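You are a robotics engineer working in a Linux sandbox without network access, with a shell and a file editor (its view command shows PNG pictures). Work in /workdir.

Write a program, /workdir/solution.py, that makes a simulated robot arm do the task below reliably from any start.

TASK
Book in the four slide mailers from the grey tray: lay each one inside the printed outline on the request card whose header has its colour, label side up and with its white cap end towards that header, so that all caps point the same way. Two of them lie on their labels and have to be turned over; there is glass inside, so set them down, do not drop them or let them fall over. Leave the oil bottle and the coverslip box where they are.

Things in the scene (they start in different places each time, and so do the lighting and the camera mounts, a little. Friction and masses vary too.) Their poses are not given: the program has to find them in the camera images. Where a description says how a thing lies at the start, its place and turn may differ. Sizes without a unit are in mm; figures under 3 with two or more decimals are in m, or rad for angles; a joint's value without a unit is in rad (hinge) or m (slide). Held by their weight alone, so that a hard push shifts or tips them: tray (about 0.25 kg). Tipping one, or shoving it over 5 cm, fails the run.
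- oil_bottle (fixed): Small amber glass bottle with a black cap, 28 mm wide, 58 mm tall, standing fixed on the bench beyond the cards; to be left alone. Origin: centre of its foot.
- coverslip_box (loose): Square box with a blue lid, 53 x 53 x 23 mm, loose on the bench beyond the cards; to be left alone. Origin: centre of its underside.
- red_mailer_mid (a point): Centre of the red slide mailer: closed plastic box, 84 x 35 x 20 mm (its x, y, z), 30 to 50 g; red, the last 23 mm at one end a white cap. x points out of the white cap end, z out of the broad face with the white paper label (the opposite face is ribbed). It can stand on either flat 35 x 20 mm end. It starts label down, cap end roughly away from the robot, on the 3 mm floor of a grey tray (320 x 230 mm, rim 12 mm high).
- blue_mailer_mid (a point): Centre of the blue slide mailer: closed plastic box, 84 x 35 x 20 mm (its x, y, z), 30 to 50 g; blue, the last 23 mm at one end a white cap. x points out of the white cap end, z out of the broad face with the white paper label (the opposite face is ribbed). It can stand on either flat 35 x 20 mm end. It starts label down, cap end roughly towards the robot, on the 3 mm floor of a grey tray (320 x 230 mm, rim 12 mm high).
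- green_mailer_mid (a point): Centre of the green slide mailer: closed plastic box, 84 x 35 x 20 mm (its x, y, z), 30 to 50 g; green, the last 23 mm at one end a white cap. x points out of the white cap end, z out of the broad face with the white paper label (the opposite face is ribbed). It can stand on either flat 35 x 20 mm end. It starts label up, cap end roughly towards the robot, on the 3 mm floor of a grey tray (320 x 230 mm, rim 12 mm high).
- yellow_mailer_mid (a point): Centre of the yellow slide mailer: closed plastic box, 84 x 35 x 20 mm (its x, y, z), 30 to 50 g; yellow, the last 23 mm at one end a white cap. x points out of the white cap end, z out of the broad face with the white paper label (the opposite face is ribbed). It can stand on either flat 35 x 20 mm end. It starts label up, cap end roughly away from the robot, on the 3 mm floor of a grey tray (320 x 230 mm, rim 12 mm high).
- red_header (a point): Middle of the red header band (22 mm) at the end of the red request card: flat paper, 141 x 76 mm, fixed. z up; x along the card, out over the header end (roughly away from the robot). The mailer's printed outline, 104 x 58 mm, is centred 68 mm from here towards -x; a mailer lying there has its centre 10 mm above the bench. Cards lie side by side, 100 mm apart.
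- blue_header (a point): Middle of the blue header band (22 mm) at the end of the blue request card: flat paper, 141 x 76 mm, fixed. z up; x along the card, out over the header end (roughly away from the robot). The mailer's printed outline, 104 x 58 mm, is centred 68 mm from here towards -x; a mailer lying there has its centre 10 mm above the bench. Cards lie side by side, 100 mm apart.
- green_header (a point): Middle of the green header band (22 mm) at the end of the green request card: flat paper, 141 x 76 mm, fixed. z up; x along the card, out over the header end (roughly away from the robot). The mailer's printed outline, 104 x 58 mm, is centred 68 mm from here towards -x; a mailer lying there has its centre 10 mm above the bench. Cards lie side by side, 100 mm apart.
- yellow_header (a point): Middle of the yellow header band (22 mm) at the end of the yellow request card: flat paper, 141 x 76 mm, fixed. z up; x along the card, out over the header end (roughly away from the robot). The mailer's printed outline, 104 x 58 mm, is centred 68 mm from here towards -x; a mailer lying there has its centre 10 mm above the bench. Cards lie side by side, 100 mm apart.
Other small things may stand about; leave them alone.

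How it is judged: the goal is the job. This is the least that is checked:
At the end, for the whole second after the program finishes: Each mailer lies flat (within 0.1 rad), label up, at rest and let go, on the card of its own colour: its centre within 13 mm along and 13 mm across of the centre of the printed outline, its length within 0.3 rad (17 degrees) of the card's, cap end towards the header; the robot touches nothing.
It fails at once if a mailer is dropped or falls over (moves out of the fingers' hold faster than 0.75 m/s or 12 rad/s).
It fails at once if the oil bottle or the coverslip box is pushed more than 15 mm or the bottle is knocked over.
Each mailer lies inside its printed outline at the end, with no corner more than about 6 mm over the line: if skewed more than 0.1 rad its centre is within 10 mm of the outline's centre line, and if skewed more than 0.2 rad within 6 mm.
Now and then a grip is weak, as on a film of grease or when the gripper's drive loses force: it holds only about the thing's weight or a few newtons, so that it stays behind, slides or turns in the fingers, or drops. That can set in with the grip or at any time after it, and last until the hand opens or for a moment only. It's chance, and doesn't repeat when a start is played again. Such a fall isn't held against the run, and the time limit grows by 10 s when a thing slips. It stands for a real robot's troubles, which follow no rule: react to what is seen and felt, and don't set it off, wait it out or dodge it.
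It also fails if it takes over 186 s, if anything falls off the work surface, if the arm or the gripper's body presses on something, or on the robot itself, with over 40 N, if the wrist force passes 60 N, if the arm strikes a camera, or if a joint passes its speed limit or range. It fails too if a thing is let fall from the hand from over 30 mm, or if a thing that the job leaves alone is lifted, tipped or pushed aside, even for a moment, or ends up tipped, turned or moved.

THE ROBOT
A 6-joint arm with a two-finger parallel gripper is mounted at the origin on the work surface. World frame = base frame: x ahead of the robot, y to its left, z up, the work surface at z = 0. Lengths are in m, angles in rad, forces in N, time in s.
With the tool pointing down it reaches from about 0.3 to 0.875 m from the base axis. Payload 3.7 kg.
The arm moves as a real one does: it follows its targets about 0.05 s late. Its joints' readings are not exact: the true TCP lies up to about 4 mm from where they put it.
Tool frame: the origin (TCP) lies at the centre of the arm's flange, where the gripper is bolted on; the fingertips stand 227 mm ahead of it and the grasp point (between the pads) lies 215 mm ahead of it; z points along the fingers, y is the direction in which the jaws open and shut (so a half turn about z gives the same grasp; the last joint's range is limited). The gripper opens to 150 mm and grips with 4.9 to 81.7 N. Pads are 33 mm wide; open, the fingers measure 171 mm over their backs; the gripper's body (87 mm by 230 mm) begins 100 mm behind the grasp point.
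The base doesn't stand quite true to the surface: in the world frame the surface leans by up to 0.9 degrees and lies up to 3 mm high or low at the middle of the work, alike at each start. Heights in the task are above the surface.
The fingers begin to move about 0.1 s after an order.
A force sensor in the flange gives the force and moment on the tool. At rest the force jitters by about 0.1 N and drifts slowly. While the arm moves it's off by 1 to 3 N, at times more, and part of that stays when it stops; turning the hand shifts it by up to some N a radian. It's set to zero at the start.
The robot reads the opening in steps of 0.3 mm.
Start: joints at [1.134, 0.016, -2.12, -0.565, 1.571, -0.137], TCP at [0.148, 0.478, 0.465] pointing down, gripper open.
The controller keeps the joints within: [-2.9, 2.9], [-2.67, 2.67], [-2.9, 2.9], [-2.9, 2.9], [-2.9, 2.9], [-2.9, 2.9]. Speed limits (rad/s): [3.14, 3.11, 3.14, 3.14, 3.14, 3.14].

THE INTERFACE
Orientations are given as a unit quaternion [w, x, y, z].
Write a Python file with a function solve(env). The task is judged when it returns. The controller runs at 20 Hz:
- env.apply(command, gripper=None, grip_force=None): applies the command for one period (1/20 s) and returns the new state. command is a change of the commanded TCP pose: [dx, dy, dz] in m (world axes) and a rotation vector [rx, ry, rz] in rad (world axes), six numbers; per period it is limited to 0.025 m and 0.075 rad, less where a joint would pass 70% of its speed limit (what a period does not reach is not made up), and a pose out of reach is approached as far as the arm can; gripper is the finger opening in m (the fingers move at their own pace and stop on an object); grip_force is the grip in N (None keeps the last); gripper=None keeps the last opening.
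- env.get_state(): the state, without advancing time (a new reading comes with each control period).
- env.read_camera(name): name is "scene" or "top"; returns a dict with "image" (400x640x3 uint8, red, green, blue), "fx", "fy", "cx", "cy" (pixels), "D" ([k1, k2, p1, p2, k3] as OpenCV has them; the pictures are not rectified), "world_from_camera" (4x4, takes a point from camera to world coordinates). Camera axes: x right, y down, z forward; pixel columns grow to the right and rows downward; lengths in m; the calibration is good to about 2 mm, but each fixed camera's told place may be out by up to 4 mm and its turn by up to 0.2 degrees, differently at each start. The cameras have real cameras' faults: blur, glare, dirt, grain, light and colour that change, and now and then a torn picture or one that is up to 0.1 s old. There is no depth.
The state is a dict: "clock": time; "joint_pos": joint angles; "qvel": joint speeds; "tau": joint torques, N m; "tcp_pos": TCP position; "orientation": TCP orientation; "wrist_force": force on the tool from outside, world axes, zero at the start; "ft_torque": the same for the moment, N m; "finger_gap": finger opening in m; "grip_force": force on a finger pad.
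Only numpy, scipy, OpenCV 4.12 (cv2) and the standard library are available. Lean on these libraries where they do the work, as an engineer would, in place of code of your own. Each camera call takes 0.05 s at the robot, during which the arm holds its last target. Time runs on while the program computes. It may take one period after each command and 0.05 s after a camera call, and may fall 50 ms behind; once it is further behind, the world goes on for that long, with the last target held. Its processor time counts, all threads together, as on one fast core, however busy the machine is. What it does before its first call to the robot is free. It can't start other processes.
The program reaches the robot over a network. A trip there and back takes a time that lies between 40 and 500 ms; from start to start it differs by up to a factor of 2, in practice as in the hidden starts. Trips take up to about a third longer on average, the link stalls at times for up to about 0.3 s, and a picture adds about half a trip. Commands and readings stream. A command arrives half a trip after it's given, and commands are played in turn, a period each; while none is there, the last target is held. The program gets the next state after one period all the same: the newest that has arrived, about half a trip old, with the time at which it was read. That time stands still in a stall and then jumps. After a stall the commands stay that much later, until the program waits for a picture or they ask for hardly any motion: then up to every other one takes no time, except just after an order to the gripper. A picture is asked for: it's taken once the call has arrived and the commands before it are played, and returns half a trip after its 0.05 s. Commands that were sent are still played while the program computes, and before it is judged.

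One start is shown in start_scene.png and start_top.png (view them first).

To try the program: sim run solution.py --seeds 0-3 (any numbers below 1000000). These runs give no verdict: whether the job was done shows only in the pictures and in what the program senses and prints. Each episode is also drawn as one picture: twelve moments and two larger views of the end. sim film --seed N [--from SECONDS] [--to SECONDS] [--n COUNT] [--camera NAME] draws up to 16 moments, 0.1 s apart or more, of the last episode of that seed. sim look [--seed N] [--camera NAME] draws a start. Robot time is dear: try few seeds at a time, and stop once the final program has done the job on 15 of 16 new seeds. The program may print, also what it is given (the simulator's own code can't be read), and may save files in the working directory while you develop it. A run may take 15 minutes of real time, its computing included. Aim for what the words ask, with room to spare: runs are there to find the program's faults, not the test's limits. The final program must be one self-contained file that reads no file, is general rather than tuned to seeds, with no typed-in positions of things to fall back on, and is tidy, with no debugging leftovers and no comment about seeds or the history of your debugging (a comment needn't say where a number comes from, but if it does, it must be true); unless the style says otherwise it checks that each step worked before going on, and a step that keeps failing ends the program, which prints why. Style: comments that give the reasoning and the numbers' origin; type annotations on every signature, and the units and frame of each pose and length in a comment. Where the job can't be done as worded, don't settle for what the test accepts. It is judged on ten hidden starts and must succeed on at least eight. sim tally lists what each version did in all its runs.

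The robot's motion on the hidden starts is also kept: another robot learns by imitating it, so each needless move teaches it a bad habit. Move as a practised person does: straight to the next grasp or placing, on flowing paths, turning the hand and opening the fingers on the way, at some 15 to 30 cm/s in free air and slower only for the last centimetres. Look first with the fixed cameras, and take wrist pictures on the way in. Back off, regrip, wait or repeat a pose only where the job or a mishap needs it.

View /workdir/start_scene.png

View /workdir/start_top.png

```bash
cd /workdir; ls -la; sim --help; sim run --help; sim look --help; sim film --help; nproc; python3 -c "import cv2,scipy,sys;print(cv2.__version__,scipy.__version__,sys.version)"
```

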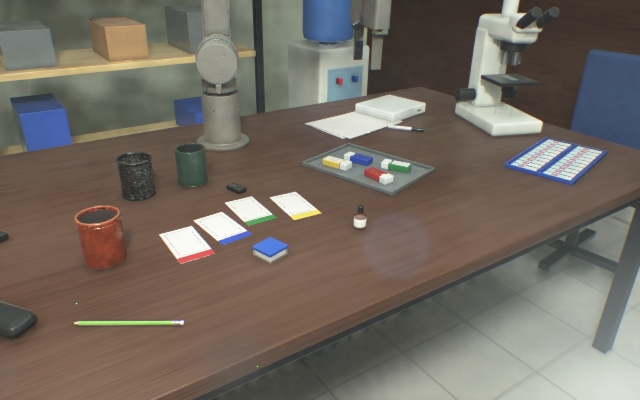

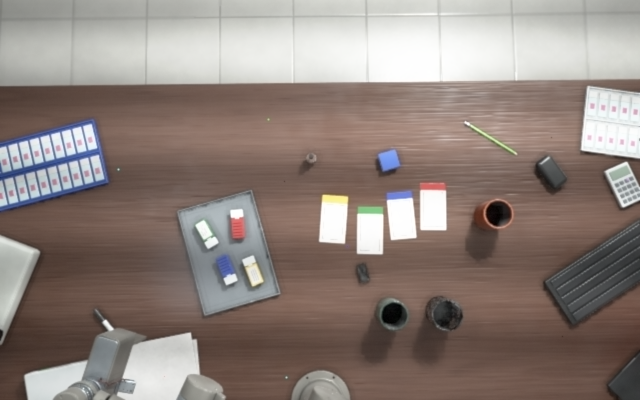

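```text
total 520
drwxr-xr-x  3 agent agent   4096 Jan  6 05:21 .
drwxr-xr-x 23 root  root    4096 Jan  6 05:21 ..
drwxr-xr-x  2 agent agent   4096 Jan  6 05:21 pics
-rw-r--r--  1 agent agent 262180 Jan  1  1970 start_scene.png
-rw-r--r--  1 agent agent 253613 Jan  1  1970 start_top.png
usage: sim [-h] {run,look,film,tally} ...

positional arguments:
  {run,look,film,tally}

options:
  -h, --help            show this help message and exit
usage: sim run [-h] [--seeds SEEDS] [--film] program

positional arguments:
  program

options:
  -h, --help     show this help message and exit
  --seeds SEEDS
  --film
usage: sim look [-h] [--seed SEED] [--camera CAMERA]

options:
  -h, --help       show this help message and exit
  --seed SEED
  --camera CAMERA
usage: sim film [-h] [--seed SEED] [--from START] [--to STOP] [--n N]
                [--camera CAMERA]

options:
  -h, --help       show this help message and exit
  --seed SEED
  --from START
  --to STOP
  --n N
  --camera CAMERA
4
4.12.0 1.16.1 3.13.15 (main, Aug  5 2026, 12:25:43) [GCC 15.3.0]
```

```bash
cd /workdir; mkdir -p data; cat > probe.py <<'E'
import numpy as np, cv2, pickle, time, os
def solve(env):
    s=env.get_state(); print(s)
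    out={'state':s,'top':[],'scene':[]}
    for i in range(3):
        for n in ('top','scene'):
            c=env.read_camera(n); out[n].append(c)
            print(env.get_state()['clock'])
    for n in ('top','scene'):
        print({k:v for k,v in out[n][0].items() if k!='image'})
    pickle.dump(out,open('/workdir/data/p_%d.pkl'%int(time.time()*1000),'wb'))
E
time sim run probe.py --seeds 0-1; ls data pics; sim tally
```

```text
seed 0: ran (1.97 s)
  peaks (forces smoothed over 0.04 s; joint_speed as a share of its limit): {'wrist_N': 0.05, 'joint_speed': 0.0}
  printed:
    {'clock': 0.0, 'joint_pos': array([ 1.13418842,  0.01617635, -2.12044918, -0.56427522,  1.57079578,
           -0.13682085]), 'qvel': array([ 0.00164559, -0.00301286, -0.00392202, -0.00253413, -0.00247191,
            0.0001153 ]), 'tau': array([ 1.72462234e-01, -2.10444595e+01,  1.66996922e+01, -4.75822171e+00,
            1.02430107e-02,  4.08420831e-03]), 'tcp_pos': array([0.14756263, 0.47752474, 0.46478189]), 'orientation': array([ 3.71853710e-04,  8.04772013e-01,  5.93583527e-01, -6.82231690e-04]), 'wrist_force': array([0., 0., 0.]), 'ft_torque': array([-4.57135320e-05, -6.43204000e-04,  3.89080789e-04]), 'grip_force': 0.0, 'finger_gap': 0.15006}
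    0.1
    0.2083
    0.325
    0.4333
    0.55
    0.6583
    {'fx': 536.05, 'fy': 536.05, 'cx': 319.5, 'cy': 199.5, 'D': array([0., 0., 0., 0., 0.]), 'world_from_camera': array([[-0.00593772, -0.99330289,  0.11538679,  0.41728346],
           [-0.99997827,  0.00556765, -0.00352924, -0.01420355],
           [ 0.00286317, -0.11540524, -0.99331437,  1.57631175],
           [ 0.        ,  0.        ,  0.        ,  1.        ]])}
    {'fx': 513.8888888888889, 'fy': 513.8888888888889, 'cx': 319.5, 'cy': 199.5, 'D': array([0., 0., 0., 0., 0.]), 'world_from_camera': array([[ 0.55622635,  0.36977347, -0.74423103,  1.52522417],
           [ 0.83100333, -0.24020289,  0.50173303, -0.63840867],
           [ 0.00676112, -0.8975356 , -0.44089017,  0.590471  ],
           [ 0.        ,  0.        ,  0.        ,  1.        ]])}
seed 1: ran (2.13 s)
  peaks (forces smoothed over 0.04 s; joint_speed as a share of its limit): {'wrist_N': 0.05, 'joint_speed': 0.0}
  printed:
    {'clock': 0.0, 'joint_pos': array([ 1.13419809,  0.01618522, -2.12046267, -0.56428485,  1.57079851,
           -0.13679527]), 'qvel': array([-0.00029956, -0.00164167, -0.00350715, -0.00148052,  0.00294084,
            0.00256963]), 'tau': array([ 1.74556938e-01, -2.10571262e+01,  1.67044731e+01, -4.75678719e+00,
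            2.09171559e-02,  9.21566013e-03]), 'tcp_pos': array([0.14755752, 0.47752544, 0.46477296]), 'orientation': array([ 3.73709309e-04,  8.04776732e-01,  5.93577121e-01, -6.88466806e-04]), 'wrist_force': array([0., 0., 0.]), 'ft_torque': array([0.0074551 , 0.00496978, 0.00280916]), 'grip_force': 0.0, 'finger_gap': 0.15006}
    0.1167
    0.25
    0.3833
    0.525
    0.6583
    0.8
    {'fx': 536.05, 'fy': 536.05, 'cx': 319.5, 'cy': 199.5, 'D': array([0., 0., 0., 0., 0.]), 'world_from_camera': array([[-2.04773778e-02, -9.92453596e-01,  1.20898868e-01,
             4.01153579e-01],
           [-9.99790310e-01,  2.03412655e-02, -2.36000395e-03,
            -4.66350294e-03],
           [-1.17041563e-04, -1.20921843e-01, -9.92662024e-01,
             1.59945068e+00],
           [ 0.00000000e+00,  0.00000000e+00,  0.00000000e+00,
             1.00000000e+00]])}
    {'fx': 513.8888888888889, 'fy': 513.8888888888889, 'cx': 319.5, 'cy': 199.5, 'D': array([0., 0., 0., 0., 0.]), 'world_from_camera': array([[ 0.57081472,  0.34562907, -0.7447893 ,  1.52787399],
           [ 0.82101704, -0.22912956,  0.52290598, -0.66272489],
           [ 0.01007826, -0.90996714, -0.41455788,  0.55563584],
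           [ 0.        ,  0.        ,  0.        ,  1.        ]])}
2 run
data:
p_1799212936300.pkl
p_1799212936380.pkl

pics:
version 1, probe.py: 2 runs, on seeds 0-1; peak wrist force 0 N, highest fall 0 mm, largest shift of a thing to be left alone 0 mm
The program as it stands hasn't run.

real	0m3.799s
user	0m0.021s
sys	0m0.008s
```

```bash
cd /workdir; for s in 1 2 3 4; do sim look --seed $s; done; sim look --seed 1 --camera top;  sim look --seed 1 --camera foo; ls -la . pics
```

```text
picture: /workdir/pics/look_1.png
picture: /workdir/pics/look_2.png
picture: /workdir/pics/look_3.png
picture: /workdir/pics/look_4.png
picture: /workdir/pics/look_5.png
.:
total 528
drwxr-xr-x  4 agent agent   4096 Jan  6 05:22 .
drwxr-xr-x 23 root  root    4096 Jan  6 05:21 ..
drwxr-xr-x  2 agent agent   4096 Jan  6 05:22 data
drwxr-xr-x  2 agent agent   4096 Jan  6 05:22 pics
-rw-r--r--  1 agent agent    455 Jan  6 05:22 probe.py
-rw-r--r--  1 agent agent 262180 Jan  1  1970 start_scene.png
-rw-r--r--  1 agent agent 253613 Jan  1  1970 start_top.png

pics:
total 1416
drwxr-xr-x 2 agent agent   4096 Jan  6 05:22 .
drwxr-xr-x 4 agent agent   4096 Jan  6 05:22 ..
-rw-r--r-- 1 agent agent 308593 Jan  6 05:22 look_1.png
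-rw-r--r-- 1 agent agent 284452 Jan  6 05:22 look_2.png
-rw-r--r-- 1 agent agent 289033 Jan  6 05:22 look_3.png
-rw-r--r-- 1 agent agent 312658 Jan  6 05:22 look_4.png
-rw-r--r-- 1 agent agent 234778 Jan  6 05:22 look_5.png
refused: cameras: scene, top
```

```bash
cd /workdir; python3 -c "
import cv2,numpy as np
im=[cv2.imread('pics/look_%d.png'%i) for i in range(1,6)]
print([i.shape for i in im])
cv2.imwrite('data/m.png',np.vstack([np.hstack(im[:2]),np.hstack(im[2:4])]))
import pickle,glob
for k,f in enumerate(sorted(glob.glob('data/p_*'))):
    d=pickle.load(open(f,'rb'))
    t=d['top'][0]['image'][120:340,140:500,::-1]; s=d['scene'][0]['image'][110:290,130:490,::-1]
    cv2.imwrite('data/z%d.png'%k,cv2.resize(np.vstack([t,s]),None,fx=3.5,fy=3.5,interpolation=cv2.INTER_CUBIC))
"
```

View /workdir/data/m.png

View /workdir/data/z0.png

View /workdir/data/z1.png

```text
[(400, 640, 3), (400, 640, 3), (400, 640, 3), (400, 640, 3), (400, 640, 3)]
```

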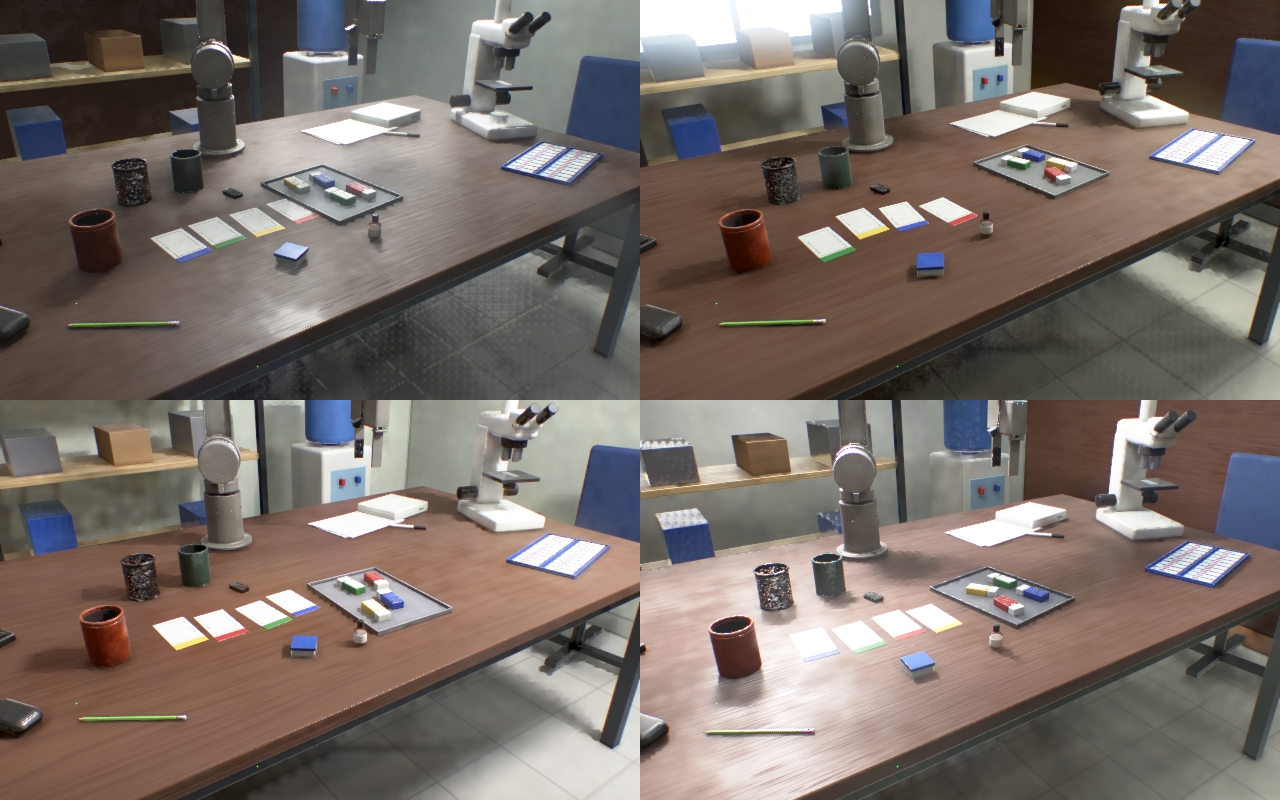

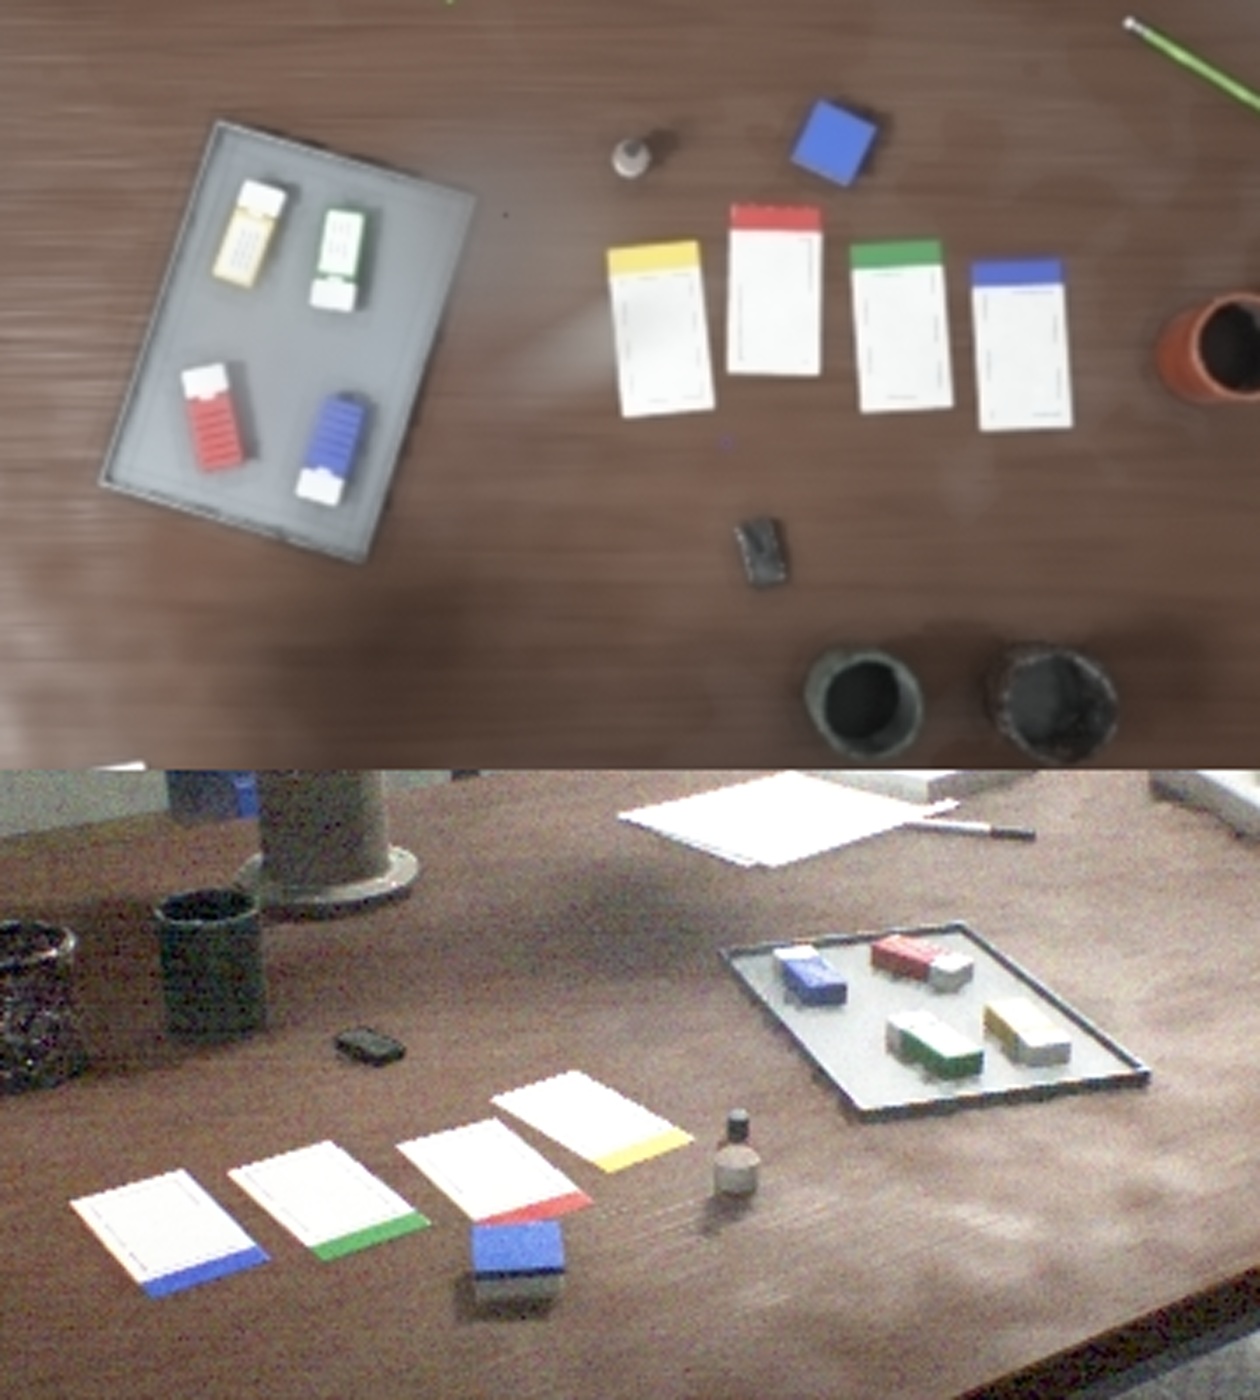

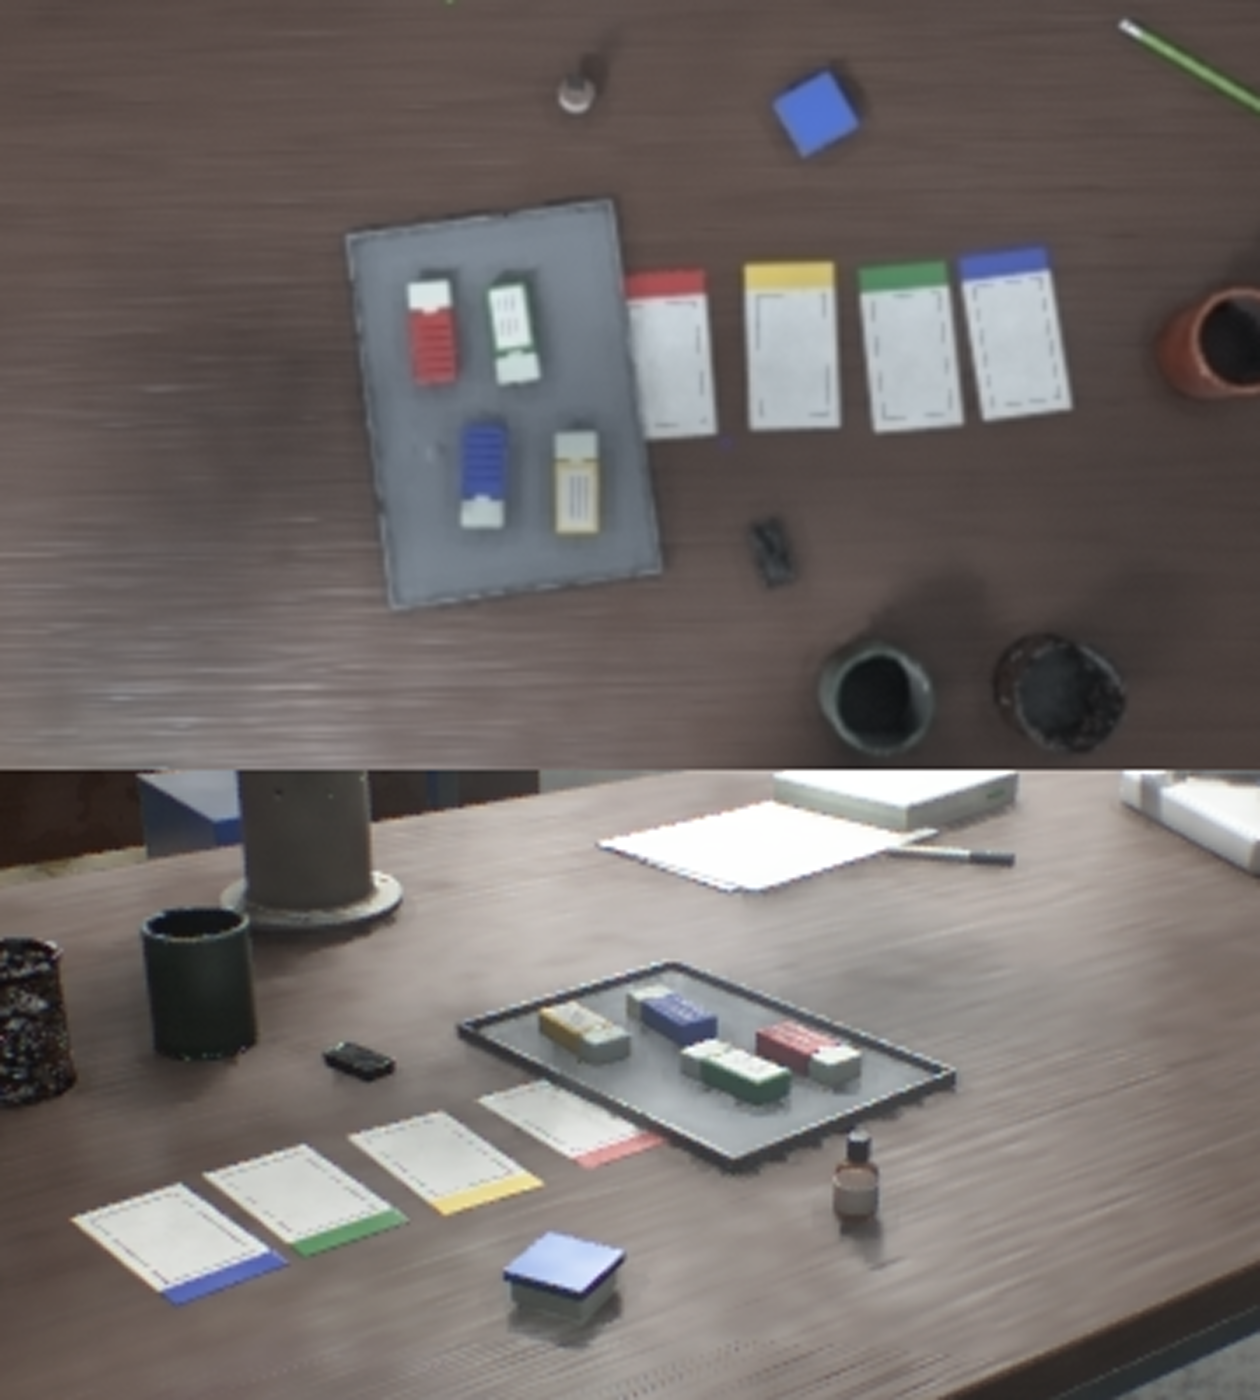

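```bash
cd /workdir; cat > probe2.py <<'E'
import numpy as np, cv2, pickle, time
from scipy.spatial.transform import Rotation as Ro
def solve(env):
    s=env.get_state(); log=[]; pics=[]
    C={'p':s['tcp_pos'].copy(),'R':Ro.from_quat(s['orientation'],scalar_first=True),'tag':''}
    def step(p,R,**k):
        s=env.apply(np.r_[p-C['p'],(R*C['R'].inv()).as_rotvec()],**k); C['p']=p;C['R']=R
        log.append((C['tag'],p,R.as_quat(),s)); return s
    def G(): return C['p']+C['R'].apply([0,0,.215])
    def move(g,R,v=.25,**k):
        g=np.array(g);g0=G();R0=C['R'];rv=(R*R0.inv()).as_rotvec()
        n=int(max(np.linalg.norm(g-g0)/v,np.linalg.norm(rv)/.7,.3)*1.5*20)+1
        for i in range(1,n+1):
            u=i/n;u=u*u*(3-2*u);Ri=Ro.from_rotvec(rv*u)*R0
            step(g0+(g-g0)*u-Ri.apply([0,0,.215]),Ri,**k)
    def wait(n,**k):
        for i in range(n): s=step(C['p'],C['R'],**k)
        return s
    def pic(tag):
        s=wait(5); pics.append((tag,s,[env.read_camera('top') for i in range(2)],[env.read_camera('scene') for i in range(2)]))
    def ori(yaw,tilt=0): return Ro.from_euler('z',yaw)*Ro.from_euler('x',np.pi)*Ro.from_euler('y',tilt)
    def touch(x,y,R,z0,tag):
        move([x,y,.09],R);move([x,y,z0],R,v=.1);s=wait(5);f0=s['wrist_force'][2];C['tag']=tag
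        for i in range(120):
            s=step(C['p']-[0,0,.0003],R)
            if s['wrist_force'][2]-f0>4:break
        s=wait(5);print(tag,G(),s['tcp_pos']+Ro.from_quat(s['orientation'],scalar_first=True).apply([0,0,.215]),s['wrist_force'],f0)
        C['tag']='';move([x,y,.09],R)
    pic('start')
    move([.65,.0,.25],ori(np.pi/2));pic('a')
    move([.78,-.25,.25],ori(1.1));pic('open_side')
    C['tag']='grip';wait(30,gripper=.05);C['tag']='';
    move([.78,-.25,.25],ori(-.47));pic('front')
    wait(15,gripper=.02)
    touch(.40,-.30,ori(0),.025,'t1')
    touch(.62,-.40,ori(0),.025,'t2')
    touch(.40,.0,ori(0),.025,'t3')
    touch(.76,.3,ori(0),.025,'t4')
    touch(.30,.40,ori(0),.025,'t5')
    move([.6,.07,.09],ori(np.pi/2))
    touch(.6,.07,ori(np.pi/2),.025,'t6')
    for a in (.785,.5,-.785):
        touch(.6,.07,ori(np.pi/2,a),.032,'tilt%.2f'%a)
        if abs(a)>.6: pic('tilt')
    pickle.dump((log,pics),open('/workdir/data/kin.pkl','wb'))
E
sim run probe2.py --seeds 0
```

```text
seed 0: ran (80.2 s)
  peaks (forces smoothed over 0.04 s; joint_speed as a share of its limit): {'wrist_N': 25.37, 'joint_speed': 0.49}
  printed:
    t1 [ 0.4    -0.3     0.0082] [ 0.40044297 -0.29992664  0.00949442] [-1.04066891 -0.34616293 16.22731083] 0.48469889893003554
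    t2 [ 0.62   -0.4     0.0115] [ 0.62046245 -0.39993192  0.01271184] [-1.02411928 -2.53133502  8.99473552] 0.36649352257129597
    t3 [0.4    0.     0.0067] [4.00431802e-01 1.14582282e-04 8.31120715e-03] [-3.64784276 -4.62812429 23.56663098] -0.18922586809030417
    t4 [0.76   0.3    0.0118] [0.7604883  0.30014274 0.01302497] [-0.7694879  -7.961249    7.58683401] 0.3191999973142294
    t5 [0.3    0.4    0.0061] [0.30041721 0.40014028 0.0073422 ] [ -0.20138915 -12.27009623  15.71488754] -0.3153545031734996
    t6 [0.6  0.07 0.01] [0.60017675 0.07055689 0.0112218 ] [-10.62956645   0.42876068  11.9092443 ] -0.09765247534490493
    tilt0.79 [0.6    0.07   0.0161] [0.60031862 0.07058925 0.01775493] [-13.09702271  -5.81399392  21.27994341] 6.032370862108036
    tilt0.50 [0.6    0.07   0.0152] [0.60033071 0.07048656 0.01646654] [-8.0771728  -1.32880251 14.15470905] 4.492064805162958
    tilt-0.79 [0.6    0.07   0.0179] [0.60023921 0.07027176 0.01873138] [-7.13133675 -0.93561885  2.39695307] -5.6453626060725295
seed 0 drawn, picture: /workdir/pics/film_3_0.png
1 run
```

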